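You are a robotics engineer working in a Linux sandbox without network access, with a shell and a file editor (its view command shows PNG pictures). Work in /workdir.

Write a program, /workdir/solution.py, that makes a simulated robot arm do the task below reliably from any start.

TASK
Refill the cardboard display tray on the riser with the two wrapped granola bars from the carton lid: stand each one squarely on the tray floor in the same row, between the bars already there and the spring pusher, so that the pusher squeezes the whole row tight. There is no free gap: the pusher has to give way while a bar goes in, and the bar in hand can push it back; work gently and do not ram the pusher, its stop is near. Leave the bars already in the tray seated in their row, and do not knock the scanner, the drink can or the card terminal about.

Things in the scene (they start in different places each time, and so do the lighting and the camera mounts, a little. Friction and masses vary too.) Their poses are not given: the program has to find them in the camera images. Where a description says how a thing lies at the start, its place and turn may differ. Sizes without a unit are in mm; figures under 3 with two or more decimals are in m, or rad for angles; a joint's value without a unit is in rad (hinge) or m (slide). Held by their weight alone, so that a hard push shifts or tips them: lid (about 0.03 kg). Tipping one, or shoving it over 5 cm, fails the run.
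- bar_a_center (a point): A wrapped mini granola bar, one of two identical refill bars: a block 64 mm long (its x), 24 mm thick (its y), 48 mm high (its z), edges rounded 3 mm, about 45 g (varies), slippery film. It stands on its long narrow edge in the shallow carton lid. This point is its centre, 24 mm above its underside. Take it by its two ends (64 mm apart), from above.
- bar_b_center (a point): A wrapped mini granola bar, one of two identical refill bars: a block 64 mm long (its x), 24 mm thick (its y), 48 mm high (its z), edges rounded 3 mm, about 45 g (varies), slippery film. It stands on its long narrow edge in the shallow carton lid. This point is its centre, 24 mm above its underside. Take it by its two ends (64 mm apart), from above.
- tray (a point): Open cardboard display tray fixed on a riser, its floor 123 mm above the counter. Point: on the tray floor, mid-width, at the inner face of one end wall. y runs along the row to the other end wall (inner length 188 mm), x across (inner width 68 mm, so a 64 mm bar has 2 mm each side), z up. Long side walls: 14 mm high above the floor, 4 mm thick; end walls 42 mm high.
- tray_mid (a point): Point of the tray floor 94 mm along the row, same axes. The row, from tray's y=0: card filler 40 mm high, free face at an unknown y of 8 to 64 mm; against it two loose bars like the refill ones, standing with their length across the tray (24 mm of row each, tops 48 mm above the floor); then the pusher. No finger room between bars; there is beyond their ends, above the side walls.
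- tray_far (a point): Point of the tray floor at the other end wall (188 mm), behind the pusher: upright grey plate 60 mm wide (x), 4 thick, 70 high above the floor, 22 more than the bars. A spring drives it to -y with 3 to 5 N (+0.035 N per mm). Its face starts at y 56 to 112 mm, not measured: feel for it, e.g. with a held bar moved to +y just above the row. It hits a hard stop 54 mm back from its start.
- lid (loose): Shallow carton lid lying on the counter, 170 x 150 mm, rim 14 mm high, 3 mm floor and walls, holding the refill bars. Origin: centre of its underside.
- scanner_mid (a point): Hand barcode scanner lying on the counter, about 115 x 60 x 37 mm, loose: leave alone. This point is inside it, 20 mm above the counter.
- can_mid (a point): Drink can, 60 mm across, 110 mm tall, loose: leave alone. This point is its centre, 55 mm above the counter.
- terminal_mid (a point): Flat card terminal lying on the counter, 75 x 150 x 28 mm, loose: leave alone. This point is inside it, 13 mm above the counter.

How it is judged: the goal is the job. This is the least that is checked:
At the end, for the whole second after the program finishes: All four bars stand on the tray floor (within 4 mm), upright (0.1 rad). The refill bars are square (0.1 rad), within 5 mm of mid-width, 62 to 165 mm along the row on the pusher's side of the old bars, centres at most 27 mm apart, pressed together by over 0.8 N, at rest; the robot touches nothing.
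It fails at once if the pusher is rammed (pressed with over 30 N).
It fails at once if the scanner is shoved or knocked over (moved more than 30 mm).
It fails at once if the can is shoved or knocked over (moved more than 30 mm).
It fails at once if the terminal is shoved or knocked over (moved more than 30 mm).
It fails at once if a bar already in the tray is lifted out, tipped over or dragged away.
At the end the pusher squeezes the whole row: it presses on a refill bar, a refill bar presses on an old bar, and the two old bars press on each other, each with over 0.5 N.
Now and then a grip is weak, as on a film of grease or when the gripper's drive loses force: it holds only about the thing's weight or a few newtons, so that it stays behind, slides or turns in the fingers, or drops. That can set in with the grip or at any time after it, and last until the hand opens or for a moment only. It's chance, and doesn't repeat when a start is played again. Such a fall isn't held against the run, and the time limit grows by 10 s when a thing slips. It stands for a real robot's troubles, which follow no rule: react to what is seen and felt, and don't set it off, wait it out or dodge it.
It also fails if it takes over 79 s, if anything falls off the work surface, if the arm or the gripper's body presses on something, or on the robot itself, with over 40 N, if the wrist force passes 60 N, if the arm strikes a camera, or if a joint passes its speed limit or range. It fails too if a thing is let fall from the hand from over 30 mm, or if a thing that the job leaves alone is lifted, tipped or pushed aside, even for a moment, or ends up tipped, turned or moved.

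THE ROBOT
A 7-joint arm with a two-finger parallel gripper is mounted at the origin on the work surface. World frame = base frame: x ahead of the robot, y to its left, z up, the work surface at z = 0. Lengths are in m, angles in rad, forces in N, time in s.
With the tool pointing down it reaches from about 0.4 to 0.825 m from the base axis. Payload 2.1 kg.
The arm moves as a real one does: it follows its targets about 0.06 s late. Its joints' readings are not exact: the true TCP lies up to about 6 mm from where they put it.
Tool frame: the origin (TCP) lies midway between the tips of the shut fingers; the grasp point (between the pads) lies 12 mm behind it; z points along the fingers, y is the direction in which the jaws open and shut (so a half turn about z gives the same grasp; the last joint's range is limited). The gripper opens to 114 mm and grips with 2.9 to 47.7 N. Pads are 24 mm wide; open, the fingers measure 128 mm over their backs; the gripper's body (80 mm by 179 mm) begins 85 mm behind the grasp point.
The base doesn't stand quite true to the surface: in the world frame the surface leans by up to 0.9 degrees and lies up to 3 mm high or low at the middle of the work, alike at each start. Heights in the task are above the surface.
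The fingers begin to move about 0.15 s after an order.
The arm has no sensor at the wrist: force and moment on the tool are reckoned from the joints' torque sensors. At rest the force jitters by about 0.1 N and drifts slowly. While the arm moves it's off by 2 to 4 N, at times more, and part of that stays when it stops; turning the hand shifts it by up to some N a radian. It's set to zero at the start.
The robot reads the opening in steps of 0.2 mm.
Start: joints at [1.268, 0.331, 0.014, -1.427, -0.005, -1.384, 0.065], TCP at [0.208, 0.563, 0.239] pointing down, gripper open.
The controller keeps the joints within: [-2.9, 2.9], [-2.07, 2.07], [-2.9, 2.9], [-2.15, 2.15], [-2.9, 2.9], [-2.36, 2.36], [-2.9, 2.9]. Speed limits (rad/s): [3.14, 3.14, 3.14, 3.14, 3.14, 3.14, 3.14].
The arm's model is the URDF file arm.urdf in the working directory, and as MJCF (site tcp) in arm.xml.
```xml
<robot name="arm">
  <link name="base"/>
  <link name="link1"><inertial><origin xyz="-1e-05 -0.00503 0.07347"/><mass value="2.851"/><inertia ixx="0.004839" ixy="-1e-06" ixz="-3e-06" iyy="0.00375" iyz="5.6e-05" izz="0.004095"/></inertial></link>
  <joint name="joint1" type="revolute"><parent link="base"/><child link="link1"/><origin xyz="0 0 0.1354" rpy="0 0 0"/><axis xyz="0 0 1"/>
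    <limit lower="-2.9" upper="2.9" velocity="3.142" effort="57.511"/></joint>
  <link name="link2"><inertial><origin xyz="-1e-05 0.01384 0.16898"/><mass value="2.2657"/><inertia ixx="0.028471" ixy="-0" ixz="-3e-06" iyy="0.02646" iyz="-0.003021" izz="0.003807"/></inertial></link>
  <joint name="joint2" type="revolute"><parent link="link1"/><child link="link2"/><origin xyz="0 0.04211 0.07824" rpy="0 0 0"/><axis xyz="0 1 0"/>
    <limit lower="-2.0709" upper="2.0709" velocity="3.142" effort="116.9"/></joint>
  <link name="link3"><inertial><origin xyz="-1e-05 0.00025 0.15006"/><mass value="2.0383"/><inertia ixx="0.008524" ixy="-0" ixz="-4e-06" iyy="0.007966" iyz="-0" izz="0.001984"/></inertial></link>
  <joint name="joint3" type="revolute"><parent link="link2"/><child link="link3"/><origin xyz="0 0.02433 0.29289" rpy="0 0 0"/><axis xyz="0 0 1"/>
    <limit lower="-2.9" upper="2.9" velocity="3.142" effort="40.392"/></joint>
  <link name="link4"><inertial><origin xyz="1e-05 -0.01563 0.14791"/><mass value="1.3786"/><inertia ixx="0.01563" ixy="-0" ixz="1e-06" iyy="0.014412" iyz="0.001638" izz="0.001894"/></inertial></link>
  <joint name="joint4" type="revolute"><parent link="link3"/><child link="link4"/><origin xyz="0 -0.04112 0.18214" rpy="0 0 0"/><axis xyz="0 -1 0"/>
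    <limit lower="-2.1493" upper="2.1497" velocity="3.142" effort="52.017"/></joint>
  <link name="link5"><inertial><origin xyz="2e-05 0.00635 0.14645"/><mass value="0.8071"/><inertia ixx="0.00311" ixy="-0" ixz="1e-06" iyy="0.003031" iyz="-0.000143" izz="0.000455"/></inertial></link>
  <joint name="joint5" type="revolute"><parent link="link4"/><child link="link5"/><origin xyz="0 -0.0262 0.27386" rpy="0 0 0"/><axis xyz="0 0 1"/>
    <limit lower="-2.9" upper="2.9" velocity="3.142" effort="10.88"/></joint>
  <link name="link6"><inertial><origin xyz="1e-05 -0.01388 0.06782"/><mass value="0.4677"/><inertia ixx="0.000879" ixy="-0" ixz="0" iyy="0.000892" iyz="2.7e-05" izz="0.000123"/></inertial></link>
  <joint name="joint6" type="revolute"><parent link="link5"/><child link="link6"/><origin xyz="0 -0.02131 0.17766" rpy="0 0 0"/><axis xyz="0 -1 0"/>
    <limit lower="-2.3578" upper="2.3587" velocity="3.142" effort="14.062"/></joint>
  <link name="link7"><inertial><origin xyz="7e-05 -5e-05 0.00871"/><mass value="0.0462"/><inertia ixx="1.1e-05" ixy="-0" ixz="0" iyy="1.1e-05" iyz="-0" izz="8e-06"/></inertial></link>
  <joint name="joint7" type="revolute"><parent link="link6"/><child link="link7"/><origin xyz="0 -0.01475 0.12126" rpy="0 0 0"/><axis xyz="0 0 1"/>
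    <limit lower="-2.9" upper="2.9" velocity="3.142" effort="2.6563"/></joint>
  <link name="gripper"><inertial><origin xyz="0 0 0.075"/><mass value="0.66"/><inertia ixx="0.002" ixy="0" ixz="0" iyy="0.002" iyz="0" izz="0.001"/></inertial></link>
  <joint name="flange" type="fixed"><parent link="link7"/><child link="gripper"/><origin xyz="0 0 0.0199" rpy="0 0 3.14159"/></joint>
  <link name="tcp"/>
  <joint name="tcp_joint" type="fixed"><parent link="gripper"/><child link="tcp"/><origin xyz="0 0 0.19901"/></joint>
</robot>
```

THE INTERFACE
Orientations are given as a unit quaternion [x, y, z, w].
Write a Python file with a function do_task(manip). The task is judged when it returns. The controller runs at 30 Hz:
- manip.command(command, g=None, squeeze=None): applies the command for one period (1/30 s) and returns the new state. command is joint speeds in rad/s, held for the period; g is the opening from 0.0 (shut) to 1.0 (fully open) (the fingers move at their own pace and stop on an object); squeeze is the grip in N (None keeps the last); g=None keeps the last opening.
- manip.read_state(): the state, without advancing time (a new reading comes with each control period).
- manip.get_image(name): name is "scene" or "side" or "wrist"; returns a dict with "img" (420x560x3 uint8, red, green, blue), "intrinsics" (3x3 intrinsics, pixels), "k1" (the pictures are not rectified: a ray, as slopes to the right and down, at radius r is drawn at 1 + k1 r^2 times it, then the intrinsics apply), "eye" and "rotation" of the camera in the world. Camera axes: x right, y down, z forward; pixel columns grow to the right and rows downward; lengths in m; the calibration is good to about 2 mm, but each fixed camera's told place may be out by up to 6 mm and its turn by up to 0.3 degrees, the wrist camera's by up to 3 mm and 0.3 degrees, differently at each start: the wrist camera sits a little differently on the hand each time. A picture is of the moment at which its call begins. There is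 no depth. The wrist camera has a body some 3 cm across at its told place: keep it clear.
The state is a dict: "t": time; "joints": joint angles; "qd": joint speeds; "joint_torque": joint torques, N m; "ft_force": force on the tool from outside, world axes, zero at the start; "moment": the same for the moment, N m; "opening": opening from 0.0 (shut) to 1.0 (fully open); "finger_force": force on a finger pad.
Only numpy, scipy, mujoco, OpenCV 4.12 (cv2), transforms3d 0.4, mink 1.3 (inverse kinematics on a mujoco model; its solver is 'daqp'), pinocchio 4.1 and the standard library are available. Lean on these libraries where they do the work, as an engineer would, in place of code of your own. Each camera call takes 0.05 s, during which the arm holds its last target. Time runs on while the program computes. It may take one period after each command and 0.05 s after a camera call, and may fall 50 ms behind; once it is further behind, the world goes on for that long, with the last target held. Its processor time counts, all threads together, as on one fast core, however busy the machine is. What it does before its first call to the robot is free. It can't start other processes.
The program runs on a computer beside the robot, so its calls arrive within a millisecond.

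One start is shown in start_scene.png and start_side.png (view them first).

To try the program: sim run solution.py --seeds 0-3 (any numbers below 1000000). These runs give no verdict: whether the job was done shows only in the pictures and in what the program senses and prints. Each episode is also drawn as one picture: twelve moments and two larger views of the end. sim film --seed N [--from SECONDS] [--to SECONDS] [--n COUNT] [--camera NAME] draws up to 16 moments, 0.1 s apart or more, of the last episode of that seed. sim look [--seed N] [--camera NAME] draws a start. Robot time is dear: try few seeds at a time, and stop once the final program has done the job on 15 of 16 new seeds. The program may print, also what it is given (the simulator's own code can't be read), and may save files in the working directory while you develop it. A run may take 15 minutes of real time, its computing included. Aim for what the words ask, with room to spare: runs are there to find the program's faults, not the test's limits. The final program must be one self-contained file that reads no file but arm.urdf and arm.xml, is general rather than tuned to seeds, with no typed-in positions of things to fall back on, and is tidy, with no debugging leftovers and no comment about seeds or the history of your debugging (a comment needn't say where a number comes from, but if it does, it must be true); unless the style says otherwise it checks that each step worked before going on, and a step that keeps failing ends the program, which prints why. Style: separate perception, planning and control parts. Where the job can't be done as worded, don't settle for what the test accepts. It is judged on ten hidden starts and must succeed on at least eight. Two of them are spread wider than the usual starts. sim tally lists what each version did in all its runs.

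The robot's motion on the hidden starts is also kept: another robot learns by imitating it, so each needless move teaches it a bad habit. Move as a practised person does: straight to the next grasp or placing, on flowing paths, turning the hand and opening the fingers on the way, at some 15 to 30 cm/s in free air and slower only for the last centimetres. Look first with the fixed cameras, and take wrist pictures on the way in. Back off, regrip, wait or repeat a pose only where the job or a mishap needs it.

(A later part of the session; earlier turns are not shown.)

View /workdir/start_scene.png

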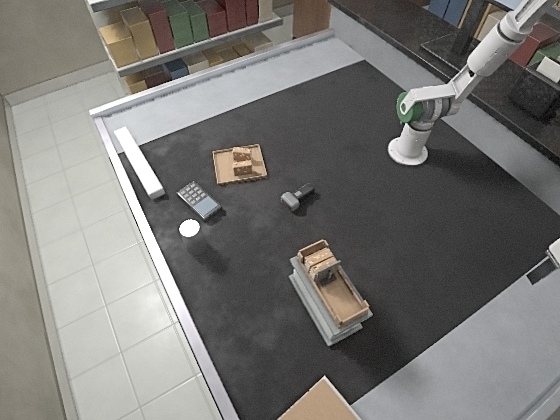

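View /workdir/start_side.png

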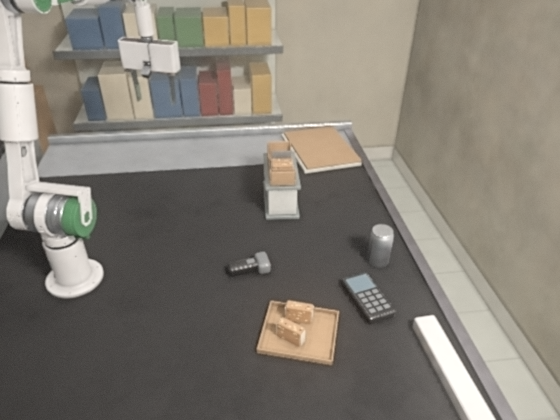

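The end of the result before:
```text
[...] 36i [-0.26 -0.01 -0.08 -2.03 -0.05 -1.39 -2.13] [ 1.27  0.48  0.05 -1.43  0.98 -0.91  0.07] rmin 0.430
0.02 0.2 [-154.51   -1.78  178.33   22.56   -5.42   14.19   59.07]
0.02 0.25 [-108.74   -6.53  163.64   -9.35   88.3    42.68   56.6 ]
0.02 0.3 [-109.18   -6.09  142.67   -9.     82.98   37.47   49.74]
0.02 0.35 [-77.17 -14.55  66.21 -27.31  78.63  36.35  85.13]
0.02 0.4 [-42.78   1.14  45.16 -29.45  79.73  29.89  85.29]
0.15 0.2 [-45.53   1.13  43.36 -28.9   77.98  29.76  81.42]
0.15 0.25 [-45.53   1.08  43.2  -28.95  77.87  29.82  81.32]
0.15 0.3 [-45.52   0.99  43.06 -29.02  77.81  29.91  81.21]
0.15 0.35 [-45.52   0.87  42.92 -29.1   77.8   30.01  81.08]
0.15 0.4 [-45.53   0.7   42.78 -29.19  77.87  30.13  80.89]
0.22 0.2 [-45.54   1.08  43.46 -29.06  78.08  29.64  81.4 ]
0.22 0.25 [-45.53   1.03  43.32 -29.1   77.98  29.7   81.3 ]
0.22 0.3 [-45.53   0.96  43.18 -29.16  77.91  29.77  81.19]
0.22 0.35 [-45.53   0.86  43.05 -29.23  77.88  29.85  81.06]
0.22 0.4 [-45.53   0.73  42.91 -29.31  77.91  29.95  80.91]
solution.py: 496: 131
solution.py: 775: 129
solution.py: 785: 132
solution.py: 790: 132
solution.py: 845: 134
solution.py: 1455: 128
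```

```bash
cd /workdir && cat > dev/e3.py <<'EOF'
import sys;sys.path.insert(0,'dev')
from ed import F
f=F()
f.span('def route','\n\n# =====','''def route(start, goal, scene, hang):
    """Waypoints to the goal that keep out from the arm's base, and that take the hand, and what hangs below
    its tips, over the tray and the can where it passes near them."""
    line, corners = np.linspace(start, goal, 60), set()
    radius = norm(line[:, :2], axis=1)
    inmost = radius.argmin()
    if radius[inmost] < INNER_RADIUS - 0.02 and 0 < inmost < len(line) - 1:
        bend = np.r_[INNER_RADIUS * unit(line[inmost, :2]), line[inmost, 2:]]
        line = np.vstack([np.linspace(start, bend, inmost + 1), np.linspace(bend, goal, len(line) - inmost)[1:]])
        corners.add(inmost)
    beneath = line[:, :3] * (1, 1, 0) + (0, 0, TRAY_FLOOR / 2)
    tall = [(riser_solid(scene.tray), scene.tray[2, 3] + PUSHER_HEIGHT), *((can, CAN_HEIGHT) for can in scene.can)]
    for solid, top in tall:
        near, safe = np.flatnonzero(solid.clearance(beneath) < 60 * MM), top + hang + 12 * MM
        corners |= {i for i in (*near[:1], *near[-1:]) if line[i, 2] < safe - MM}
        line[near, 2] = np.maximum(line[near, 2], safe)
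    return [*line[sorted(corners)], goal]
''')
f.r('''WRIST_RANGE = 2.7
''','''INNER_RADIUS = 0.39             # of paths in free air; further in, the elbow runs out of range
WRIST_RANGE = 2.7
''')
f.r("orientation_cost=0.3","orientation_cost=0.08")
f.r('''        return [*line[sorted''' if 0 else '''    return [*line[sorted(corners)], goal]''','''    return [*(line[i] for i in sorted(corners)), goal]''')
f.r('''    """Exact place and yaw of a resting bar whose place across its length is known to within reach, and its yaw to within twist."""''','''    """Exact place and yaw of a resting bar that may be out by reach across its length and by twist in yaw."""''')
f.r('''    agreement = np.array([sum(pusher_agreement(view, fit.T @ way, places, 2) for view, fit in zip(views, fits)) for way in ways])''','''    agreement = np.array([sum(pusher_agreement(view, fit.T @ way, places, 2) for view, fit in zip(views, fits))
                          for way in ways])''')
f.r('''    trials = [[fit_level(view, lid_solid(rim @ pose((0, 0, -LID[2]), turn("z", yaw)))) for view in views] for yaw in (0, np.pi / 2)]''','''    trials = [[fit_level(view, lid_solid(rim @ pose((0, 0, -LID[2]), turn("z", yaw)))) for view in views]
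              for yaw in (0, np.pi / 2)]''')
f.r('''        fit = max((fit_level(view, lid_solid(pose(shift * away) @ start)) for shift in (0, -0.012, 0.012)), key=lambda f: f.support)
''','''        tries = [fit_level(view, lid_solid(pose(shift * away) @ start)) for shift in (0, -0.012, 0.012)]
        fit = max(tries, key=lambda f: f.support)
''')
f.r('''    return abs(upright_lean(held)) < 0.08 and max(abs(held[0, 0]), abs(held[2, 0])) < 0.1 and abs(x) < 4 * MM and -7 * MM < z < 8 * MM''','''    square = abs(upright_lean(held)) < 0.08 and max(abs(held[0, 0]), abs(held[2, 0])) < 0.1
    return square and abs(x) < 4 * MM and -7 * MM < z < 8 * MM''')
f.r('''        """Stand the held bar on a spot, leaning the hand as the bar has turned in it; the spot's height, or None if it fell."""''','''        """Stand the held bar on a spot, leaning the hand as the bar has turned in it.
        Returns the spot's height, or None if the bar fell."""''')
f.w()
EOF
python dev/e3.py; dev/go.sh; sed -n 255,830p solution.py
```

```bash
cd /workdir && sed -n '/^GRIP_FORCE/,$p' solution.py
```

```text
    def flecks(self):
        """Detail of about the size of the bars' flecks, without the shading."""
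        return np.tanh((self.channels - cv2.GaussianBlur(self.channels, (0, 0), 4)) / 20)

    @cached_property
    def tanness(self):
        """0 on the counter and on grey things, 1 on cardboard and on bars."""
        red, _, blue = cv2.split(self.smooth)
        warmth = (red - blue) / (red + blue + 20)
        return np.clip((warmth - np.percentile(warmth[::4, ::4], 35) - 0.04) / 0.08, 0, 1)


def sample(image, pixels):
    return cv2.remap(image, pixels.astype(np.float32), None, cv2.INTER_LINEAR, borderMode=cv2.BORDER_REPLICATE)


# ---- fitting outlines to edges

Outline = namedtuple("Outline", "middle half side slides")
Fit = namedtuple("Fit", "T slide support")


def tan_edge(gradient, side):
    return side[:, None] * (gradient[..., 0] - gradient[..., 2]) / 8


def green_edge(gradient, side):
    return side[:, None] * (gradient[..., 1] - (gradient[..., 0] + gradient[..., 2]) / 2) / 1.5


def any_edge(gradient, _):
    return norm(gradient @ EDGE_CHANNELS, axis=-1) / 14


def colour_outline(view, solid, others, colour, spacing):
    """Visible edge pieces of a solid that have the given colour on just one side."""
    middle, half, _, box = solid.edges(spacing)
    solids, world = [solid, *others], apply(solid.T, middle)
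    distance = norm(world - view.eye, axis=1)
    seen = (cast(solids, view.eye, world)[0] > distance - 0.5 * MM) & view.inside(view.project(world), 4)
    middle, half, box, world, distance = (a[seen] for a in (middle, half, box, world, distance))
    along = half @ solid.T[:3, :3].T
    across = unit(np.cross(along, world - view.eye)) * (distance / view.K[0, 0])[:, None]
    probes = np.array([[world + s * 0.2 * across, world + s * 2.5 * across + along, world + s * 2.5 * across - along]
                       for s in (1, -1)])
    colours = cast(solids, view.eye, probes.reshape(-1, 3))[1].reshape(2, 3, len(world))
    has, lacks = (colours == colour).all(1), (colours != colour).all(1)
    side = (has[0] & lacks[1]).astype(float) - (has[1] & lacks[0])
    keep = (side != 0) & (colours != IGNORED).all((0, 1))
    return Outline(middle[keep], half[keep], side[keep], solid.slides[box[keep]])


def nearest_edges(view, centre, along, normal, side, response, reach):
    """For each piece of outline, the offset in pixels of the likeliest edge beside it, and its strength."""
    offsets = np.arange(-reach - 2, reach + 2.25, 0.5)
    pixels = (centre[:, None, None] + np.linspace(-1, 1, 7)[:, None, None] * along[:, None, None]
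              + offsets[:, None] * normal[:, None, None])
    profiles = sample(view.smooth, pixels.reshape(len(centre), -1, 2)).reshape(len(centre), 7, -1, 3).mean(1)
    strength, offsets = response(profiles[:, 2:] - profiles[:, :-2], side), offsets[1:-1]
    inner = strength[:, 1:-1]
    peaks = (inner >= strength[:, 2:]) & (inner >= strength[:, :-2])
    best = (inner * peaks * np.exp(-0.5 * (offsets[1:-1] / reach) ** 2)).argmax(1) + 1
    before, peak, after = (strength[np.arange(len(best)), best + k] for k in (-1, 0, 1))
    fraction = 0.25 * (after - before) / np.maximum(2 * peak - before - after, 1e-6)
    return offsets[best] + np.clip(fraction, -0.5, 0.5), peak


def fit_outline(view, T, outline, response, spread, reaches):
    """Move a pose until its outline lies on the picture's edges (robust Gauss-Newton).

    spread: how far the pose may be out, as shift (3), turn (3) and slide along y, in its own frame.
    reaches: the search distance in pixels for each round.
    The support of the result is the share of the outline that found an edge.
    """
    if len(outline.middle) < 4:
        return Fit(T, 0.0, 0.0)
    moves = np.zeros((len(outline.middle), 7, 3))
    moves[:, :3], moves[:, 3:6], moves[:, 6, 1] = np.eye(3), np.cross(np.eye(3), outline.middle[:, None]), outline.slides
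    x, stiffness, now = np.zeros(7), np.maximum(spread, 1e-7) ** -2, T
    for reach in reaches:
        world = apply(now, outline.middle + x[6] * moves[:, 6])
        centre = view.project(world)
        along = view.project(world + outline.half @ now[:3, :3].T) - centre
        normal = unit(np.c_[along[:, 1], -along[:, 0]])
        error, strength = nearest_edges(view, centre, along, normal, outline.side, response, reach)
        nudged = view.project(world[:, None] + 1e-4 * moves @ now[:3, :3].T)
        J = ((nudged - centre[:, None]) * normal[:, None]).sum(-1) / 1e-4
        step = np.zeros(7)
        for scale in (reach / 2, reach / 4, reach / 4):
            weight = (np.clip(strength, 0, 1) / (1 + ((error - J @ step) / scale) ** 2) / 0.6) ** 2
            step = np.linalg.solve(J.T @ (weight[:, None] * J) + np.diag(stiffness), J.T @ (weight * error) - stiffness * x)
        x += step
        now = T @ pose(x[:3], Rotation.from_rotvec(x[3:6]).as_matrix())
    return Fit(now, x[6], float(np.mean((abs(error - J @ step) < 1.3) & (strength > 0.35))))


def wrist_camera_shift(view):
    """How far the wrist camera sits from its told place, in the hand's frame, judged by the finger pads."""
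    outline = colour_outline(view, hand_solid(view.hand, view.opening, GREEN, GREY), [], GREEN, 12 * MM)
    outline = Outline(*(a[outline.middle[:, 2] > -52 * MM] for a in outline))
    fit = fit_outline(view, view.hand, outline, green_edge, [2 * MM] * 3 + [0] * 4, (9, 6, 4, 3, 3))
    return -(inv(view.hand) @ fit.T)[:3, 3] if fit.support > 0.5 else np.zeros(3)


def fit_level(view, solid):
    """Fit a cardboard thing's place and yaw in a fixed camera's picture."""
    outline = colour_outline(view, solid, [], TAN, 16 * MM)
    return fit_outline(view, solid.T, outline, tan_edge, [0.02, 0.02, 0, 0, 0, 0.2, 0], (7, 4, 2))


def fit_lid(view, T, others):
    outline = colour_outline(view, lid_solid(T), [*view.gripper, *others], TAN, 17 * MM)
    fit = fit_outline(view, lid_solid(T).T, outline, tan_edge, [0.01, 0.01, 0.005, 0, 0, 0.05, 0], (24, 14, 8, 4, 3))
    return fit._replace(T=fit.T @ pose((0, 0, -LID[2] / 2)))


def fit_tray(view, T, pusher, bars, others=(), rough=False):
    """Fit the tray and its pusher in a wrist picture; the slide of the result is the pusher's place."""
    stages = [([0.01, 0.01, 0, 0, 0, 0.05, 0.003], (26, 16, 9))] if rough else []
    stages.append(([0.004, 0.004, 0 if rough else 0.003, 0, 0, 0.02, 0.003], (12, 7, 4, 3, 3)))
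    for spread, reaches in stages:
        outline = colour_outline(view, tray_solid(T, row_boxes(pusher, bars)), [*view.gripper, *others], TAN, 11 * MM)
        fit = fit_outline(view, T, outline, tan_edge, spread, reaches)
        T, pusher = fit.T, pusher + fit.slide
    return Fit(T, pusher, fit.support)


def pusher_agreement(view, tray, places, bars):
    """For each place, how well the grey patch in the tray agrees with the pusher standing there."""
    strip = apply(tray, level_grid((0, TRAY_LENGTH / 2), (0.02, 0.09), 3 * MM, 45 * MM).reshape(-1, 3))
    pixels = view.project(strip)
    clear = view.inside(pixels) & np.isinf(cast(view.gripper, view.eye, strip)[0])
    grey = (0.6 - sample(view.tanness, pixels[None])[0]) * clear
    sights = (cast([Solid(tray, row_boxes(place, bars))], view.eye, strip) for place in places)
    return np.array([grey[np.isfinite(depth) & (colour == GREY)].sum() for depth, colour in sights])


# ---- bars

@cache
def bar_edges(spacing):
    """Edge pieces of the box that lies one rounding radius inside a bar's tan wrapper."""
    return block(pose(), BAR - (0.8 * MM, 0, 0) - 2 * BAR_ROUNDING, TAN).edges(spacing)


def bar_outline(view, T, others=(), spacing=14 * MM, creases=True):
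    """Silhouette and creases of a bar with rounded edges."""
    middle, half, signs, _ = bar_edges(spacing)
    sight = unit(apply(inv(T), view.eye) - middle)
    faces = (signs * sight > 0.12).sum(1)
    rim = unit(np.cross(half, sight))
    rim *= np.sign((rim * signs).sum(1))[:, None]
    middle = middle + BAR_ROUNDING * np.where(faces[:, None] == 2, unit(signs), rim)
    world = apply(T, middle)
    keep = (faces == 1) | (creases & (faces == 2))
    keep &= view.inside(view.project(world), 4)
    if others:
        keep &= cast(others, view.eye, world)[0] > norm(world - view.eye, axis=1) - 2 * MM
    return Outline(middle[keep], half[keep], np.zeros(keep.sum()), signs[keep, 1])


class EdgeMap:
    """Direction and saturated strength of a picture's edges around a point, and its thin pale lines."""

    FACE_SPOTS = np.array([*product(np.linspace(-0.8, 0.8, 5), (-1, 1), (-0.6, 0, 0.6)),
                           *product(np.linspace(-0.8, 0.8, 7), (-0.45, 0.45), (-1, 1))])

    def __init__(self, view, centre, radius, screens=(), fleck_weight=0.15):
        self.view, self.screens, self.fleck_weight = view, screens, fleck_weight
        scale, middle = view.K[0, 0] / norm(centre - view.eye), view.project(centre)
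        self.corner = np.clip(middle - scale * radius, 0, view.size - 9).astype(int)
        (x0, y0), (x1, y1) = self.corner, np.clip(middle + scale * radius, self.corner + 9, view.size).astype(int)
        gx, gy = (cv2.Sobel(view.channels[y0:y1, x0:x1], cv2.CV_32F, *order, scale=1 / 8) for order in ((1, 0), (0, 1)))
        xx, yy, xy = ((a * b) @ np.ones(3, np.float32) for a, b in ((gx, gx), (gy, gy), (gx, gy)))
        full = xx + yy + np.float32(12 * np.percentile((xx + yy)[::2, ::2], 30) + 2)
        red, _, blue = cv2.split(view.smooth[y0:y1, x0:x1] + 10)
        pale = np.log(blue / red)
        pale = np.tanh((pale - cv2.GaussianBlur(pale, (0, 0), max(1.5, scale * 3 * MM))) / 0.06)
        field = cv2.merge([(xx - yy) / full, 2 * xy / full, (xx + yy) / full, pale])
        self.field = cv2.GaussianBlur(field, (0, 0), max(0.5, scale * MM))

    def bar_scores(self, R, centres):
        """How much the picture looks like a bar turned by R at each of some neighbouring centres: with edges along
        its outline that stop at its ends, with flecks but no long edges on its faces, and with pale end seals."""
        view, T = self.view, pose(centres.mean(0), R)
        outline = bar_outline(view, T, self.screens, spacing=8 * MM)
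        if len(outline.middle) < 8:
            return np.zeros(len(centres))
        sight, lengthwise = unit(apply(inv(T), view.eye)), np.array([MM, 0, 0])
        long = outline.half[:, 0] != 0
        beyond = outline.middle[long & (abs(outline.middle[:, 0]) > 12 * MM)]
        beyond = beyond + 24 * np.sign(beyond) * lengthwise
        faces = self.FACE_SPOTS[np.trunc(self.FACE_SPOTS) @ sight > 0.2] * BAR / 2
        axis = 1 + np.argmax(abs(sight[1:]))
        seals = face_patch(axis, np.sign(sight[axis]) * (1 - 5 * MM / BAR[axis]), 4 * MM, 4 * MM)[:, [0, -1]].reshape(-1, 3)
        seals[:, 0] = np.sign(seals[:, 0]) * (BAR[0] / 2 - 0.4 * MM)

        groups = (outline.middle, beyond, faces, seals)
        points, counts = np.vstack(groups), [len(group) for group in groups]
        halves = np.vstack([outline.half, np.tile(lengthwise, (sum(counts[1:]), 1))])
        pixels = view.project(apply(T, points))
        along = view.project(apply(T, points + halves)) - pixels
        lengths = norm(along[:counts[0]], axis=1)
        group_weights = [(1, -0.2, -0.15, 0), (0, 0, self.fleck_weight, 0), (0, 0, 0, 0.22)]
        aligned, strong, pale = np.repeat(group_weights / np.maximum(counts, 1), counts, axis=1)
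        aligned[:counts[0]] = lengths / lengths.sum() * np.where(long, 1, 1.3)
        angle = 2 * heading(along.T)
        weights = np.c_[-aligned * np.cos(angle), -aligned * np.sin(angle), strong, pale].astype(np.float32)
        pixels = (view.project(centres) - view.project(T[:3, 3]) - self.corner)[:, None] + pixels
        found = cv2.remap(self.field, pixels.astype(np.float32), None, cv2.INTER_LINEAR)
        return found.reshape(len(centres), -1) @ weights.ravel()


Sighting = namedtuple("Sighting", "T score")


def strongest(sightings):
    return max(sightings, key=lambda sighting: sighting.score, default=Sighting(None, 0.0))


def best_bars(maps, rotations, centres, count=1):
    """The rotations and centres, some way apart, that look most like a bar in all the edge maps together."""
    centres = centres.reshape(-1, 3)
    scores = np.array([np.mean([edges.bar_scores(R, centres) for edges in maps], axis=0) for R in rotations])
    found = []
    for _ in range(count):
        i, j = np.unravel_index(scores.argmax(), scores.shape)
        found.append(Sighting(pose(centres[j], rotations[i]), float(scores[i, j])))
        scores[:, norm(centres - centres[j], axis=1) < 8 * MM] = -1
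    return found


def face_patch(axis, sign, margin, step):
    """Rows of points, each along the bar's length, on one of its four long faces."""
    across = np.arange(margin - BAR[3 - axis] / 2, BAR[3 - axis] / 2 - margin, step)
    basis = np.eye(3)
    return (np.linspace(-0.027, 0.027, 28)[:, None] * basis[0] + across[:, None, None] * basis[3 - axis]
            + sign * BAR[axis] / 2 * basis[axis])


def refine_bar(view, T, screens, reach, twist):
    """Exact place and yaw of a resting bar that may be out by reach across its length and by twist in yaw."""
    maps = [EdgeMap(view, T[:3, 3], 0.07, screens)]
    rough = np.linspace(-twist, twist, 2 * round(twist / 0.07) + 1), (9 * MM, reach), 1.5 * MM
    fine = np.linspace(-0.05, 0.05, 7), (1.5 * MM, 2 * MM), 0.5 * MM
    for yaws, half, step in (rough, fine):
        centres = T[:3, 3] + level_grid((0, 0), half, step, 0) @ turn("z", heading(T[:3, 0])).T
        T, score = best_bars(maps, [turn("z", yaw) @ T[:3, :3] for yaw in yaws], centres)[0]
    return Sighting(T, score)


class HeldBar:
    """The bar in the hand: its pose there, and its flecks in the picture taken as it was gripped."""

    def __init__(self, view, expected, screens):
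        """The pads centre the bar; how askew it is shows in the opening, which way in the picture."""
        along = view.hand[:3, 1]
        centre = expected[:3, 3] + along * np.dot(view.hand[:3, 3] - expected[:3, 3], along)
        squared = turn("z", wrap(2 * (heading(along) - heading(expected[:3, 0]))) / 2) @ expected[:3, :3]
        askew = max(view.opening - BAR[0], 0.2 * MM) / (BAR[1] - 2 * BAR_ROUNDING)
        rotations = [turn("z", yaw) @ squared for yaw in askew * np.array([-1.25, -1, -0.7, 0, 0.7, 1, 1.25])]
        centres = centre + np.outer(np.arange(-7, 7.1, 0.25) * MM, np.cross(along, (0, 0, 1)))
        T = best_bars([EdgeMap(view, centre, 0.065, screens)], rotations, centres)[0].T
        self.pose = standard_grip(inv(view.hand) @ T)
        T = view.hand @ self.pose
        faces = [(face_patch(axis, sign, 4.5 * MM, MM).reshape(-1, 3), sign * np.eye(3)[axis])
                 for axis, sign in product((1, 2), (-1, 1))]
        points = np.vstack([patch for patch, _ in faces])
        normals = np.vstack([np.broadcast_to(normal, patch.shape) for patch, normal in faces])
        facing = (normals * unit(apply(inv(T), view.eye) - points)).sum(1)
        seen = (facing > 0.33) & in_sight(view, apply(T, points) - (0, 0, 2 * MM), screens)
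< truncated lines 272-294 >
            return False
        if likeness.max() < 0.35 or abs(shifts[likeness.argmax()]) > 1.1 * MM:
            return True
        return likeness.max() < 0.6 and any(
            self.likeness(view, turn("y", angle) @ R, centres)[0].max() > likeness.max() + 0.2 for angle in (-0.2, -0.4))

    def best_match(self, edges, R, centres):
        """The centre, in the hand's frame, at which flecks and outline fit a picture best. Flecks that should
        show and don't match count against it."""
        hand = edges.view.hand
        likeness, share = self.likeness(edges.view, R, centres)
        scores = np.sqrt(share) * (likeness - 0.45) + 0.7 * edges.bar_scores(hand[:3, :3] @ R, apply(hand, centres))
        return Sighting(pose(centres[scores.argmax()], R), scores.max())

    def follow(self, view):
        """Find the bar again after it has slid or turned between the pads."""
        edges = EdgeMap(view, view.hand[:3, 3], 0.07, fleck_weight=0.4)

        def trials(start, angle, half, depths, step):
            R = turn("y", np.radians(angle)) @ start[:3, :3]
            return [self.best_match(edges, R, level_grid(start[:2, 3], (half, 0), step, z)[0]) for z in depths]

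        def refined(start):
            return strongest(trial for angle in range(-6, 7, 3)
                             for trial in trials(start, angle, 5 * MM, start[2, 3] + np.arange(-4, 5, 2) * MM, 0.5 * MM))

        def merit(trial):
            turned = Rotation.from_matrix(trial.T[:3, :3] @ self.pose[:3, :3].T).magnitude()
            return trial.score - 0.1 * min(turned, 0.8)

        depths = np.arange(-0.033, 0.025, 0.005)
        rough = [strongest(trials(self.pose, angle, 0.024, depths, MM)) for angle in range(-100, 51, 10)]
        starts = [self.pose, *(trial.T for trial in sorted(rough, key=merit)[-3:])]
        self.pose = max(map(refined, starts), key=merit).T

    def recognise(self, view, expected, screens):
        """The bar's pose after it was set down at about the expected one, or None if it isn't there."""
        edges, to_hand = EdgeMap(view, expected[:3, 3], 0.07, screens), inv(view.hand)
        centres = apply(to_hand, level_grid(expected[:2, 3], (0.014, 0.014), MM, expected[2, 3]).reshape(-1, 3))
        best = strongest(self.best_match(edges, to_hand[:3, :3] @ turn("z", yaw) @ expected[:3, :3], centres)
                         for yaw in np.radians(np.arange(-4.5, 5, 1.5)))
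        return view.hand @ best.T if best.score > 0.45 else None


def in_sight(view, points, screens):
    """Which points lie in the picture with none of the solids before them."""
    return view.inside(view.project(points)) & (cast(screens, view.eye, points)[0] > norm(points - view.eye, axis=1) - MM)


def fleckiness(view, T, axis, sign):
    """How much brightness and hue vary along one of a bar's long faces; shadows hardly change the hue."""
    pixels = view.project(apply(T, face_patch(axis, sign, 5 * MM, MM)))[:, 2:-2]
    red, green, _ = cv2.split(np.log(sample(view.smooth, pixels) + 10))
    rows = np.sort([(image - cv2.blur(image, (9, 1))).std(1) for image in (green, green - red)])
    return rows[:, len(pixels) // 2:].mean(1) + 1e-6


def facing_narrow_face(view, T, screens):
    """How squarely a view sees a bar's top (positive) or underside (negative); 0 if that face is screened."""
    facing = unit(apply(inv(T), view.eye))[2]
    corners = np.array([*product((-0.02, 0.02), (-0.007, 0.007), [np.sign(facing) * BAR[2] / 2])])
    return facing * in_sight(view, apply(T, corners), screens).all()


def top_up(views, T, screens):
    """The same pose of a bar lying on its side, with z towards its top: its underside has no flecks."""
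    votes = 0.0
    for view in views:
        facing = facing_narrow_face(view, T, screens)
        if abs(facing) > 0.2:
            ratio = fleckiness(view, T, 2, np.sign(facing)) / fleckiness(view, T, 1, np.sign(T[2, 1]))
            votes += facing * np.clip(np.log(ratio[0] / 1.1), -1, 1)
    return T if votes > 0 else upside_down(T)


def wrong_way_up(view, T, screens):
    """Whether a close picture shows the plain underside where the bar's top should be."""
    return facing_narrow_face(view, T, screens) > 0.5 and fleckiness(view, T, 2, 1)[1] < 0.0065


def patchiness(view, T, screens):
    """How much the colour changes from row to row on a supposed bar's faces; a real bar's are even but for flecks."""
    sight, total, area = apply(inv(T), view.eye), 0.0, 1e-9
    for axis, sign in product((1, 2), (-1, 1)):
        facing = (sign * sight[axis] - BAR[axis] / 2) / norm(sight)
        if facing < 0.2:
            continue
        rows = apply(T, face_patch(axis, sign, 4 * MM, MM))
        rows = rows[in_sight(view, rows.mean(1) - (0, 0, 4 * MM), screens)]
        if len(rows):
            red, _, blue = np.median(np.log(sample(view.smooth, view.project(rows)) + 10), axis=1).T
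            total += facing * len(rows) * (np.ptp(red) + np.ptp(red - blue))
            area += facing * len(rows)
    return total / area


def tan_at(views, points):
    """For each view, the tanness at a 2-d array of points; 0 outside the picture."""
    return np.array([sample(view.tanness, view.project(points)) * view.inside(view.project(points)) for view in views])


def stray_places(scene, near):
    """Points on the surfaces around a place where a lost bar could have come to rest: on the counter, and on the tray."""
    step = 40 * MM
    ground = level_grid(near[:2], (0.24, 0.24), step, scene.lid[2, 3]).reshape(-1, 3)
    reach = norm(ground[:, :2], axis=1)
    ground = ground[(riser_solid(scene.tray).clearance(ground) > -10 * MM) & (reach > REACH[0]) & (reach < REACH[1])]
    ground[lid_solid(scene.lid).clearance(ground) < MM, 2] += LID_FLOOR
    start = scene.pusher - scene.row * BAR[1]
    tray = [(0, y, BAR[2]) for y in np.linspace(start + 0.018, scene.pusher - 0.028, scene.row - 1)]
    tray += [(0, y, 0) for y in (*np.arange(scene.pusher + 0.04, TRAY_LENGTH, step), *np.arange(0.025, start - 0.01, step))]
    tray = apply(scene.tray, tray)
    return ground, tray[norm((tray - near)[:, :2], axis=1) < 0.15]


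def find_stray_bar(views, first_views, scene, near):
    """A bar that stands, lies or leans somewhere around a place.

    The wrist picture is the first of the views. Outside the lid, what was tan in the first views is no bar.
    """
    ground, tray = stray_places(scene, near)
    around = ground[:, None] + level_grid((0, 0), (0.02, 0.02), 0.01, 0.02).reshape(-1, 3)
    in_lid = lid_solid(scene.lid).clearance(around) < 10 * MM
    tan = np.sort(tan_at(views, around), axis=0)[-2] > 0.7
    was_tan = tan_at(first_views, around) > 0.5
    tan_now = tan_at(views[1:], around) > 0.7
    ground = ground[(tan & (in_lid | (tan_now & ~was_tan).any(0))).any(1)]
    maps = [EdgeMap(view, near, 0.35, fleck_weight=0.55) for view in views]
    taken = [*scene.waiting_solids(8 * MM), scene.filled_tray()]
    screens = scene.solids()

    def plausibility(T, score):
        spots = apply(T, EdgeMap.FACE_SPOTS * BAR / 4)
        tan = np.median(tan_at(views, spots[None]).mean((1, 2)))
        free = all(solid.clearance(spots).min() > 0 for solid in taken)
        leaning = 0.1 < abs(T[2, 2]) < 0.99
        return free * score * min(1, tan + 0.2) - 0.4 * min(patchiness(views[0], T, screens), 0.8) - 0.08 * leaning

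    def sightings(place, pitch, yaws, reach, step, count):
        lean = turn("x", pitch)
        rotations = [turn("z", yaw) @ lean for yaw in yaws]
        centres = level_grid(place, (reach, reach), step, place[2] + resting_height(lean))
        past_hand = [edges for edges in maps if in_sight(edges.view, place + [(0, 0, 0.035)], views[0].gripper)[0]]
        return [(Sighting(T, plausibility(T, score)), place[2], pitch)
                for T, score in best_bars(past_hand if len(past_hand) > 1 else maps, rotations, centres, count)]

    level, slants = (0, np.pi / 2), np.radians([-65, -45, -25, 25, 45, 65])
    all_round, row_yaws = np.arange(12) * np.pi / 12, heading(scene.tray[:3, 0]) + np.radians([-12, 0, 12])
    rough = []
    for place, pitch, yaws in [*product([*ground, *tray], level, [all_round]), *product(tray, slants, [row_yaws])]:
        rough += sightings(place, pitch, yaws, 0.021, 3 * MM, 4)
    for edges in maps:
        edges.screens = screens
    fine = []
    for (T, _), z, pitch in sorted(rough, key=lambda trial: -trial[0].score)[:12]:
        fine += sightings(np.r_[T[:2, 3], z], pitch, heading(T[:3, 0]) + np.radians(np.arange(-9, 10, 3)), 0.004, MM, 1)
    return strongest(trial[0] for trial in fine)


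# ---- the first look, with the fixed cameras

def rectangle_kernel(size, yaw, step, ring=25 * MM):
    """Mean inside a turned rectangle minus mean over a ring around it."""
    reach = np.hypot(*size) / 2 + ring
    local = level_grid((0, 0), (reach, reach), step, 0) @ turn("z", yaw)
    beyond = (abs(local[..., :2]) - np.divide(size, 2)).max(-1)
    inner = np.clip(0.5 - beyond / step, 0, 1)
    outer = np.clip(0.5 - (beyond - ring) / step, 0, 1) - inner
    return (inner / inner.sum() - outer / outer.sum()).astype(np.float32)


def find_rectangle(views, z, size):
    """The tan rectangle that the fixed cameras both see at height z, within the arm's reach."""
    step, yaws = 7 * MM, np.arange(18) * np.pi / 18
    grid = level_grid((0.5, 0), (0.45, 0.75), step, z)
    pixels = [view.project(grid) for view in views]
    seen = np.array([view.inside(p) for view, p in zip(views, pixels)])
    tan = np.array([sample(view.tanness, p) for view, p in zip(views, pixels)])
    evidence = (np.where(seen, tan, 0.4).min(0) * seen.any(0)).astype(np.float32)
    scores = np.array([cv2.filter2D(evidence, -1, rectangle_kernel(size, yaw, step)) for yaw in yaws])
    scores[:, norm(grid[..., :2], axis=-1) > REACH[1] + 0.02] = 0
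    i, row, column = np.unravel_index(scores.argmax(), scores.shape)
    return Sighting(pose(grid[row, column], turn("z", yaws[i])), scores.max())


def find_can(views):
    """The drink can, by its top: an even, bright disc that both fixed cameras see at the can's height."""
    step = 5 * MM
    grid, local = level_grid((0.55, 0), (0.35, 0.55), step, CAN_HEIGHT), level_grid((0, 0), (0.045, 0.045), step, 0)
    radius, bearing = norm(local, axis=-1), np.arctan2(local[..., 1], local[..., 0])
    disc = radius < 24 * MM
    arcs = [(radius > 33 * MM) & (radius < 44 * MM) & (abs(wrap(bearing - k * np.pi / 4)) < 0.4) for k in range(8)]

    def mean_over(mask, image):
        return cv2.filter2D(image, -1, (mask / mask.sum()).astype(np.float32))

    scores = []
    for view in views:
        pixels = view.project(grid)
        bright = np.log(sample(view.smooth, pixels)[..., 2] + 15)
        inner = mean_over(disc, bright)
        unevenness = np.sqrt(np.maximum(mean_over(disc, bright ** 2) - inner ** 2, 0))
        contrast = np.sort([inner - mean_over(arc, bright) for arc in arcs], axis=0)[1:5].mean(0)
        score = (contrast - unevenness - mean_over(disc, sample(view.tanness, pixels))) * view.inside(pixels)
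        scores.append(cv2.dilate(score, np.ones((3, 3))))
    scores = np.min(scores, axis=0)
    top = grid[np.unravel_index(scores.argmax(), scores.shape)]
    return [can_solid(pose(top * (1, 1, 0)))] if scores.max() > 0.2 else []


def mean_pose(fits):
    T = max(fits, key=lambda f: f.support).T.copy()
    T[:3, 3] = np.average([f.T[:3, 3] for f in fits], axis=0, weights=[f.support ** 4 + 1e-6 for f in fits])
    return T


def find_tray(views):
    """The tray's pose and the pusher's place along it, or None."""
    centre, score = find_rectangle(views, TRAY_FLOOR + 20 * MM, (80 * MM, 200 * MM))
    if score < 0.3:
        return None
    trials = [[fit_level(view, tray_solid(centre @ pose((0, shift - TRAY_LENGTH / 2, -20 * MM)))) for view in views]
              for shift in (-0.03, 0, 0.03)]
    fits = max(trials, key=lambda f: f[0].support + f[1].support - 10 * norm((f[0].T - f[1].T)[:3, 3]))
    ways = (pose(), pose((0, TRAY_LENGTH, 0), turn("z", np.pi)))
    places = np.arange(PUSHER_START[0] - 3 * MM, PUSHER_START[1] + 4 * MM, 3 * MM)
    agreement = np.array([sum(pusher_agreement(view, fit.T @ way, places, 2) for view, fit in zip(views, fits))
                          for way in ways])
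    i, j = np.unravel_index(agreement.argmax(), agreement.shape)
    return mean_pose(fits) @ ways[i], places[j]


def find_lid(views):
    """The lid's pose and the poses in it of its two bars, or None."""
    rim, score = find_rectangle(views, LID[2], LID[:2])
    if score < 0.35:
        return None
    trials = [[fit_level(view, lid_solid(rim @ pose((0, 0, -LID[2]), turn("z", yaw)))) for view in views]
              for yaw in (0, np.pi / 2)]
    start = max(trials, key=lambda f: f[0].support + f[1].support)[0].T @ pose((0, 0, -LID[2] / 2))
    fits = []
    for view in views:
        away = unit((start[:3, 3] - view.eye) * (1, 1, 0))
        tries = [fit_level(view, lid_solid(pose(shift * away) @ start)) for shift in (0, -0.012, 0.012)]
        fit = max(tries, key=lambda f: f.support)
        fits.append(fit._replace(T=fit.T @ pose((0, 0, -LID[2] / 2))))
    grid = level_grid((0, 0), LID[:2] / 2 - 20 * MM, 3 * MM, LID_FLOOR + BAR[2] / 2).reshape(-1, 3)
    rotations = [turn("z", yaw) for yaw in np.arange(18) * np.pi / 18]
    scores = 0
    for view, fit in zip(views, fits):
        edges = EdgeMap(view, rim[:3, 3], 0.13)
        trust = (fit.support * unit(view.eye - start[:3, 3])[2]) ** 2
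        scores += trust * np.array([edges.bar_scores(fit.T[:3, :3] @ R, apply(fit.T, grid)) for R in rotations])
    bars = []
    for _ in range(2):
        i, j = np.unravel_index(scores.argmax(), scores.shape)
        bars.append(pose(grid[j], rotations[i]))
        scores[:, norm(grid - grid[j], axis=1) < 40 * MM] = -1
    return mean_pose(fits), bars


# ================================================================================== planning

GRIP_DEPTH = 3 * MM             # fingertips beyond the bar's centre; they stay above the tray's side walls
APPROACH_OPENING = 88 * MM
ROW_CLEARANCE = 5.5 * MM        # between the row's top and the bar that travels over it
GAP = 3 * MM                    # play along the row as a bar goes down; for the second the stop leaves 6 mm
INNER_RADIUS = 0.39             # of paths in free air; further in, the elbow runs out of range
WRIST_RANGE = 2.7
LEAN_RANGE = (-1.15, 0.7)
POINT_DOWN = np.diag([1.0, -1.0, -1.0])


def hand_pose(target):
    """A target is (x, y, z, yaw, lean); the hand leans about its jaws' axis, towards its camera."""
    return pose(target[:3], turn("z", target[3]) @ turn("y", target[4]) @ POINT_DOWN)


def hand_target(T):
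    """The target for a hand pose, with its yaw in the range that the last joint allows."""
    yaw = heading(T[:2, 3]) + wrap(heading(T[:3, 1]) + np.pi / 2 - heading(T[:2, 3]))
    return np.r_[T[:3, 3], yaw, np.arctan2(-T[2, 0], -T[2, 2])]
```

```text
GRIP_FORCE = 38.0
WEAK_GRIP = 31.0
ATTEMPTS = 9


class Mishap(Exception):
    """Something went wrong with the bar in hand that another try may put right."""


class Failure(Exception):
    """The job can't go on."""


class Job:
    def __init__(self, manip):
        self.manip, self.arm = manip, Arm(manip)
        self.scene = self.first_views = None
        self.held = None        # the bar in the hand
        self.picked_at = None   # the pose it was picked up from
        self.left_at = None     # the pose it should have come to when it was last let go
        self.last_seen = None   # where the bar was last known to be
        self.blocked = []       # heights above the counter at which the fingers met something beside the bar

    def say(self, message):
        print(f"{self.arm.state['t']:5.1f} s: {message}")

    def fixed_views(self):
        return [View(self.manip.get_image(name)) for name in ("scene", "side")]

    def run(self):
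        self.survey()
        while self.scene.waiting:
            self.refill()
            self.say(f"{self.scene.row} bars stand in the row")
        self.arm.run()

    def survey(self):
        views = self.first_views = self.fixed_views()
        tray, lid = find_tray(views), find_lid(views)
        if tray is None or lid is None:
            raise Failure(f"the fixed cameras don't show the {'tray' if tray is None else 'lid'}")
        self.scene = Scene(*tray, *lid, find_can(views))
        self.scene.waiting.sort(key=lambda bar: norm((self.scene.lid @ bar - self.scene.tray)[:3, 3]))
        self.arm.start()

    def refill(self):
        """Bring the next bar into the row, whatever befalls it on the way."""
        in_lid = self.scene.waiting.pop(0)
        bar, at_hand, was_lost = self.scene.lid @ in_lid, False, False
        for _ in range(ATTEMPTS):
            try:
                self.pick(bar if at_hand else self.approach(bar, in_lid), check_top=was_lost)
                self.carry()
                self.open_gap()
                self.lower_into_gap()
                return self.leave_row()
            except Mishap as mishap:
                self.say(mishap)
            in_lid, bar = None, self.let_go()
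            at_hand = bar is not None
            if not at_hand:
                self.overlook()
                if self.bar_in_gap():
                    return self.press_home()
                bar, was_lost = self.find_bar(), True
        raise Failure(f"the bar isn't in the row after {ATTEMPTS} tries")

    # ---- the usual steps

    def approach(self, bar, in_lid):
        """Bring the fingers down round the bar, correcting the aim from a picture on the way; returns the bar's pose."""
        arm, scene = self.arm, self.scene
        self.last_seen = bar[:3, 3]
        grasp = plan_grasp(bar, scene, arm.goal[3], *self.blocked[-1:])
        height = 0.125 if bar[2, 3] < TRAY_FLOOR else 0.09
        arm.fingers(APPROACH_OPENING)
        arm.travel(route(arm.goal, raised(grasp.target, height), scene, 10 * MM))
        arm.run(left=RAMP - 0.05)
        arm.move(raised(grasp.target, 0.055), 0.15)
        arm.run(left=RAMP + 0.1)
        seen = self.see_bar(arm.look(), bar, in_lid)
        if seen.score < 0.45:
            raise Mishap("the bar isn't where it was expected")
        target = hand_target(seen.T @ inv(bar) @ hand_pose(grasp.target))
        arm.steer(raised(target, 0.055))
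        arm.run(left=RAMP - 0.05)
        speed, limit = (0.06, 8) if in_lid is None else (0.12, 12)
        if arm.lower(target, speed, limit, left=0.15, ramp=0.35) and arm.hand[2, 3] > target[2] + 8 * MM:
            self.blocked.append(arm.hand[2, 3] - scene.lid[2, 3])
            raise (Mishap if len(self.blocked) < 3 else Failure)("the fingers met something on the way down")
        self.blocked = []
        return seen.T

    def see_bar(self, view, bar, in_lid):
        """The bar in a wrist picture; for one that still stands in the lid, the lid's rim gives the height."""
        if in_lid is not None:
            lid = fit_lid(view, self.scene.lid, [block(bar, BAR + 12 * MM, IGNORED), *self.scene.waiting_solids(6 * MM)])
            if lid.support > 0.5:
                if self.scene.row == 2:     # the same counter bears the riser
                    self.scene.tray[2, 3] = lid.T[2, 3] + TRAY_FLOOR
                self.scene.lid = lid.T
                bar = lid.T @ in_lid
            return refine_bar(view, bar, [], 16 * MM, 0.28)
        return refine_bar(view, bar, self.scene.solids(), 6 * MM, 0.07)

    def pick(self, bar, check_top):
        """Close the fingers on the bar, and note how it sits in them."""
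        arm = self.arm
        self.picked_at, self.left_at, self.last_seen = bar, None, bar[:3, 3]
        for _ in range(3):
            arm.fingers(0.0, GRIP_FORCE)
            arm.wait(1.2, until=lambda: (arm.grip > 0.3 and arm.opening < BAR[0] + 4 * MM) or arm.opening < BAR[0] - 4 * MM)
            firm = arm.wait(0.25, until=lambda: arm.grip > WEAK_GRIP + 3)
            if not -0.4 * MM < arm.opening - BAR[0] < 5 * MM:
                raise Mishap("the fingers didn't close on the bar's ends")
            if firm:
                break
            self.say("the grip feels weak: gripping again")
            self.release()
        else:
            raise Mishap("the grip stays weak")
        view = arm.look()
        screens = [solid for solid in self.scene.solids() if solid.clearance(bar[:3, 3]) < 0.05]
        held = HeldBar(view, bar, screens)
        if check_top and wrong_way_up(view, view.hand @ held.pose, screens):
            self.left_at = upside_down(bar)
            raise Mishap("the bar is the wrong way up")
        self.held, arm.watch = held, self.watch_grip

    def holding(self):
        return self.arm.opening > BAR[0] - 3 * MM and self.held is not None

    def watch_grip(self):
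        """A weak grip is acted on at once where the bar can be set down close by."""
        if not self.holding():
            raise Mishap("the bar has left the fingers")
        self.last_seen = apply(self.arm.hand, self.held.pose[:3, 3])
        _, y, z = self.scene.in_tray(self.last_seen)
        over_row = y > 0 and BAR[2] * 1.5 < z < BAR[2] * 1.5 + 15 * MM
        if self.arm.grip < WEAK_GRIP and (over_row or self.just_lifted()):
            raise Mishap("the grip has gone weak")

    def just_lifted(self):
        return self.picked_at[2, 3] < TRAY_FLOOR and norm((self.last_seen - self.picked_at[:3, 3])[:2]) < 0.04

    def release(self):
        self.arm.watch, self.held = None, None
        self.arm.fingers(APPROACH_OPENING)
        if not self.arm.wait(1.0, until=lambda: self.arm.opening > BAR[0] + 10 * MM):
            raise Failure("the fingers don't open")

    def see_tray(self, view, pusher, rough=False):
        bar = block(view.hand @ self.held.pose, BAR - 1.5 * MM, TAN)
        return fit_tray(view, self.scene.tray, pusher, self.scene.row, [bar], rough)

    def update_tray(self, view, rough):
        """Correct the tray and the resting pusher; if the picture won't do, take another at rest."""
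        for attempt in range(3):
            fit = self.see_tray(view, self.scene.pusher, rough or attempt == 1)
            if fit.support > 0.45:
                self.scene.tray, self.scene.pusher = fit.T, fit.slide
                return
            self.arm.run()
            view = self.arm.look()
        raise Failure("the wrist camera can't make out the tray")

    def check_grip(self, view):
        if self.held.has_moved(view):
            raise Mishap("the bar has moved in the fingers")
        if self.arm.grip < WEAK_GRIP:
            raise Mishap("the grip has gone weak")

    def bar_in_tray(self):
        return self.scene.in_tray(apply(self.arm.hand, self.held.pose[:3, 3]))

    def carry(self):
        """Lift the bar and bring it to the head of the row."""
        arm, scene = self.arm, self.scene
        from_counter = arm.goal[2] < TRAY_FLOOR
        lifted = raised(arm.goal, 0.1 if from_counter else 0.035)
        arm.move(lifted, 0.24 if from_counter else 0.12)
        head = -0.035 if from_counter else min(scene.pusher - 0.04, scene.in_tray(lifted[:3])[1])
        arm.travel(route(lifted, row_target(scene, self.held.pose, head, 0.085), scene, 20 * MM))
        arm.run(left=0.3)
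        if scene.row == 2 and from_counter:
            view = arm.look()
            self.update_tray(view, rough=True)
            self.check_grip(view)
        else:
            self.check_grip(arm.look())
        if not fit_to_insert(self.held.pose):
            raise Mishap("the bar doesn't sit square in the fingers")

    def open_gap(self):
        """Come in just above the row and press the pusher back with the bar."""
        arm, scene = self.arm, self.scene
        offset = 0.0    # of the bar's face from where it is thought to be, as the pusher shows it

        def face_at(y, clearance=ROW_CLEARANCE):
            return row_target(scene, self.held.pose, y - offset - BAR[1] / 2, BAR[2] + clearance)

        def face():
            return self.bar_in_tray()[1] + offset + BAR[1] / 2

        def jammed():
            return (free_force - arm.force) @ scene.tray[:3, 1] > 15

        arm.move(face_at(scene.pusher - 16 * MM, 13 * MM), 0.15)
        arm.run(left=0.2)
        view = arm.look()
        self.check_grip(view)
        self.update_tray(view, rough=False)
        arm.move(face_at(scene.pusher - 4 * MM), 0.06, 0.25)
        arm.run(left=0.25)

        wide, free_force = scene.pusher + BAR[1] + GAP, arm.force
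        arm.move(face_at(wide), 0.04, 0.25)
        self.held.hidden_below = scene.tray[2, 3] + PUSHER_HEIGHT
        arm.run(until=lambda: face() > scene.pusher - 3 * MM)
        arm.trimming = False    # the arm gives as it meets the spring, and the trim would wind up
        arm.run(until=lambda: face() > scene.pusher + 7 * MM or jammed())
        self.check_grip(arm.look())
        if arm.run(left=0.3, until=jammed):
            raise Mishap("the pusher doesn't give way")
        arm.trimming = True
        for _ in range(3):
            if arm.run(left=0.04, until=jammed):
                raise Mishap("the pusher doesn't give way")
            arm.wait(0.5, until=lambda: abs(face() - wide) < 1.2 * MM)
            view = arm.look()
            self.check_grip(view)
            fit = self.see_tray(view, face())
            pusher = scene.in_tray(apply(fit.T, (0, fit.slide, PUSHER_HEIGHT)))[1]
            if fit.support < 0.35 or abs(pusher - face()) > 5 * MM:
                raise Mishap("the pusher isn't following the bar")
            offset += pusher - face()
            arm.steer(face_at(wide), 0.2)
            if abs(pusher - wide) < 2.2 * MM:
                return
        raise Mishap("the gap won't come right")

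    def lower_into_gap(self):
        """Lower the bar until the tray floor is felt, and lean it against the row."""
        arm = self.arm
        above_floor = raised(arm.goal, 4 * MM - BAR[2] - ROW_CLEARANCE)
        base = arm.force
        arm.move(above_floor, 0.06, 0.25)
        if arm.feel(base, 9, left=0.58):
            raise Mishap("the bar caught on the row")
        self.check_grip(arm.look())
        touched = arm.feel(base, 9, left=0.25) or arm.lower(raised(above_floor, -9 * MM), 0.018, 5)
        if touched and self.bar_in_tray()[2] > BAR[2] / 2 + 3.5 * MM:
            raise Mishap("the bar stopped above the tray floor")
        self.lean_on_row()
        if not touched:
            self.release()
            raise Mishap("the bar has stayed behind in the gap")

    def lean_on_row(self):
        arm = self.arm
        arm.trimming = False
        arm.steer(shifted(arm.goal, -(GAP + 4 * MM) * self.scene.tray[:3, 1]), 0.25)
        arm.wait(0.1)

    def leave_row(self):
        """Let go, rise, and see that the pusher now rests one bar further back."""
        arm, scene = self.arm, self.scene
        self.release()
        arm.move(np.r_[arm.goal[:2], scene.tray[2, 3] + PUSHER_HEIGHT + 25 * MM, arm.goal[3:]], 0.2)
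        arm.trimming = True
        arm.run(left=0.3)
        fit = fit_tray(arm.look(), scene.tray, scene.pusher + BAR[1], scene.row + 1)
        if fit.support < 0.4 or abs(fit.slide - scene.pusher - BAR[1]) > 3.5 * MM:
            raise Mishap("the row doesn't look right")
        scene.pusher, scene.row = scene.pusher + BAR[1], scene.row + 1

    # ---- after a mishap

    def let_go(self):
        """Stop and free the hand. A bar still in it is set down, in the best case so that the fingers can
        take it afresh at once: then its pose is returned."""
        arm, scene = self.arm, self.scene
        arm.watch = None
        arm.brake(0.1 + norm(arm.velocity[:3]))
        arm.run()
        held, surface = self.held, None
        if self.holding():
            before = held.pose
            self.track_bar()
            slipping = held.pose is not before or arm.grip < WEAK_GRIP
            if self.just_lifted() and abs(upright_lean(held.pose)) < 0.1:
                surface = self.set_down(self.picked_at[:3, 3] - (0, 0, BAR[2] / 2), arm.goal[3])
            elif slipping and self.foot_in_gap():
                self.lean_on_row()
            else:
                self.back_off()
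                surface = self.set_on_row()
        if surface is not None:
            bar = self.left_at = settled(arm.hand @ held.pose, surface)
            self.last_seen = bar[:3, 3]
        self.release()
        arm.trimming = True
        if surface is None or bar[2, 2] < 0.9:
            return None
        arm.move(plan_grasp(bar, scene, arm.goal[3]).target, 0.1, 0.3)
        arm.run()
        bar = held.recognise(arm.look(), bar, scene.solids())
        if bar is not None:
            arm.steer(plan_grasp(bar, scene, arm.goal[3]).target, 0.2)
            arm.run(left=0.1)
        return bar

    def track_bar(self):
        """Take a picture, and find the held bar in it anew if it has moved in the fingers."""
        view = self.arm.look()
        if self.holding() and self.held.has_moved(view):
            self.held.follow(view)
        return view

    def foot_in_gap(self):
        """Whether the held bar is deep enough between row and pusher to stay there if it is let go."""
        _, y, z = self.bar_in_tray()
        in_line = abs(y - self.scene.pusher - BAR[1] / 2) < 10 * MM
        return in_line and z < 1.5 * BAR[2] - 7 * MM and abs(upright_lean(self.held.pose)) < 0.3

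    def back_off(self):
        """Let the pusher come gently back to the row, and lift the bar clear."""
        arm, scene = self.arm, self.scene
        if self.bar_in_tray()[1] > scene.pusher - BAR[1]:
            clear = row_target(scene, self.held.pose, scene.pusher - BAR[1], BAR[2] + ROW_CLEARANCE)
            if clear[2] > arm.goal[2] + 2 * MM:
                arm.move(np.r_[arm.goal[:2], clear[2:]], 0.05, 0.2)
                arm.run(left=0.05)
            arm.move(np.r_[clear[:2], arm.goal[2:]], 0.05, 0.25)
            arm.run(left=0.2)
        arm.trimming, self.held.hidden_below = True, -1.0
        arm.move(np.r_[arm.goal[:2], max(arm.goal[2], scene.tray[2, 3] + 0.095), arm.goal[3:]], 0.1, 0.25)
        arm.run()

    def set_on_row(self):
        """Stand the held bar on top of the row, the nearest level place."""
        scene = self.scene
        view = self.track_bar()
        if not self.holding():
            return None
        fit = self.see_tray(view, scene.pusher, rough=True)
        if fit.support > 0.45:
            fit = fit_tray(view, fit.T, fit.slide, scene.row, [block(view.hand @ self.held.pose, BAR, IGNORED)])
            scene.tray, scene.pusher = fit.T, fit.slide
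        upright = abs(upright_lean(self.held.pose) - setting_lean(self.held.pose)) < np.pi / 4
        spot = apply(scene.tray, (0, scene.pusher - (23 if upright else 29) * MM, BAR[2]))
        return self.set_down(spot, heading(scene.tray[:3, 1]))

    def set_down(self, spot, yaw):
        """Stand the held bar on a spot, leaning the hand as the bar has turned in it.
        Returns the spot's height, or None if the bar fell."""
        arm = self.arm
        target = holding_target(self.held.pose, spot, yaw, setting_lean(self.held.pose))
        aside = norm((target - arm.goal)[:2]) > 0.02 or abs(target[4] - arm.goal[4]) > 0.2
        if aside and self.holding():
            arm.move(raised(target, 0.03), 0.15)
            arm.run(left=0.15, until=lambda: not self.holding())
        if self.holding() and not arm.lower(raised(target, 6 * MM), 0.1, 9, left=0.15):
            arm.lower(raised(target, -7 * MM), 0.02, 4)
        return spot[2] if self.holding() else None

    def overlook(self):
        """Rise to where the wrist camera overlooks the place of the mishap."""
        arm, scene = self.arm, self.scene
        over_tray = riser_solid(scene.tray).clearance(np.r_[arm.goal[:2], TRAY_FLOOR / 2]) < 0.06
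        height = scene.tray[2, 3] + 0.135 if over_tray else 0.15
        arm.brake(0.2)
        arm.move(np.r_[arm.goal[:2], max(height, arm.goal[2]), arm.goal[3], 0], 0.2)
        arm.run(left=RAMP)
        arm.fingers(FULL_OPENING)
        arm.run()
        arm.wait(0.1)

    def bar_in_gap(self):
        """Whether the pusher stands one bar further back than the row alone would hold it."""
        scene = self.scene
        if norm(scene.in_tray(self.last_seen)[:2] - (0, scene.pusher)) > 0.05:
            return False
        places = scene.pusher + np.arange(-3, 55, 3) * MM
        advance = places[pusher_agreement(self.arm.look(), scene.tray, places, scene.row).argmax()] - scene.pusher
        return abs(advance - BAR[1]) < 10 * MM

    def press_home(self):
        """Press a bar that sticks in the gap down to the floor with the shut fingers."""
        arm, scene = self.arm, self.scene
        self.say("pressing the bar home")
        yaw = hand_target(scene.tray @ pose(rotation=turn("z", np.pi / 2) @ POINT_DOWN))[3]

        def tips_at(z):
            return np.r_[apply(scene.tray, (0, scene.pusher + BAR[1] / 2 - 5 * MM, z)), yaw, 0]

        arm.fingers(0.0, GRIP_FORCE / 2)
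        arm.move(tips_at(0.11), 0.15)
        arm.run()
        arm.wait(1.2, until=lambda: arm.opening < 20 * MM)
        arm.lower(tips_at(BAR[2] - 6 * MM), 0.04, 14)
        top = scene.in_tray(arm.hand[:3, 3])[2]
        arm.move(tips_at(PUSHER_HEIGHT + 30 * MM), 0.2)
        arm.run(left=RAMP)
        arm.fingers(APPROACH_OPENING)
        if top > BAR[2] + 3.5 * MM:
            arm.run()
            raise Failure("the bar is stuck in the gap above the tray floor")
        scene.pusher, scene.row = scene.pusher + BAR[1], scene.row + 1

    def find_bar(self):
        """Find the lost bar with all three cameras, moving the wrist camera over it if need be."""
        arm, scene = self.arm, self.scene
        near = self.last_seen
        for _ in range(3):
            views = self.fixed_views()
            landmark = min((scene.filled_tray(), lid_solid(scene.lid)), key=lambda solid: solid.clearance(near))
            for view in views:
                fit = fit_level(view, landmark)
                if fit.support > 0.4:
                    view.T[:3, 3] += (landmark.T - fit.T)[:3, 3]
            wrist = arm.look()
            found = find_stray_bar([wrist, *views], self.first_views, scene, near)
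            if found.T is None:
                break
            near = found.T[:3, 3]
            if found.score > 0.6 and wrist.inside(wrist.project(near), 40) and in_sight(wrist, near[None], wrist.gripper)[0]:
                return self.right_way_up(found.T, [wrist, *views])
            arm.travel(route(arm.goal, np.r_[near[:2], near[2] + 0.13, arm.goal[3], 0], scene, 10 * MM))
            arm.run()
        raise Failure("the lost bar can't be found")

    def right_way_up(self, bar, views):
        """Tell a found bar's top from its underside: by how it was left if it is still there, else by its looks."""
        if self.left_at is not None and norm((bar - self.left_at)[:3, 3]) < 0.03:
            agreement = bar[:3, 2] @ self.left_at[:3, 2]
            if abs(agreement) > 0.6:
                return bar if agreement > 0 else upside_down(bar)
        return bar if abs(bar[2, 2]) > 0.5 else top_up(views, bar, [*views[0].gripper, *self.scene.solids()])


def do_task(manip):
    job = Job(manip)
    try:
        job.run()
    except Failure as failure:
        print(f"Stopped: {failure}")
```

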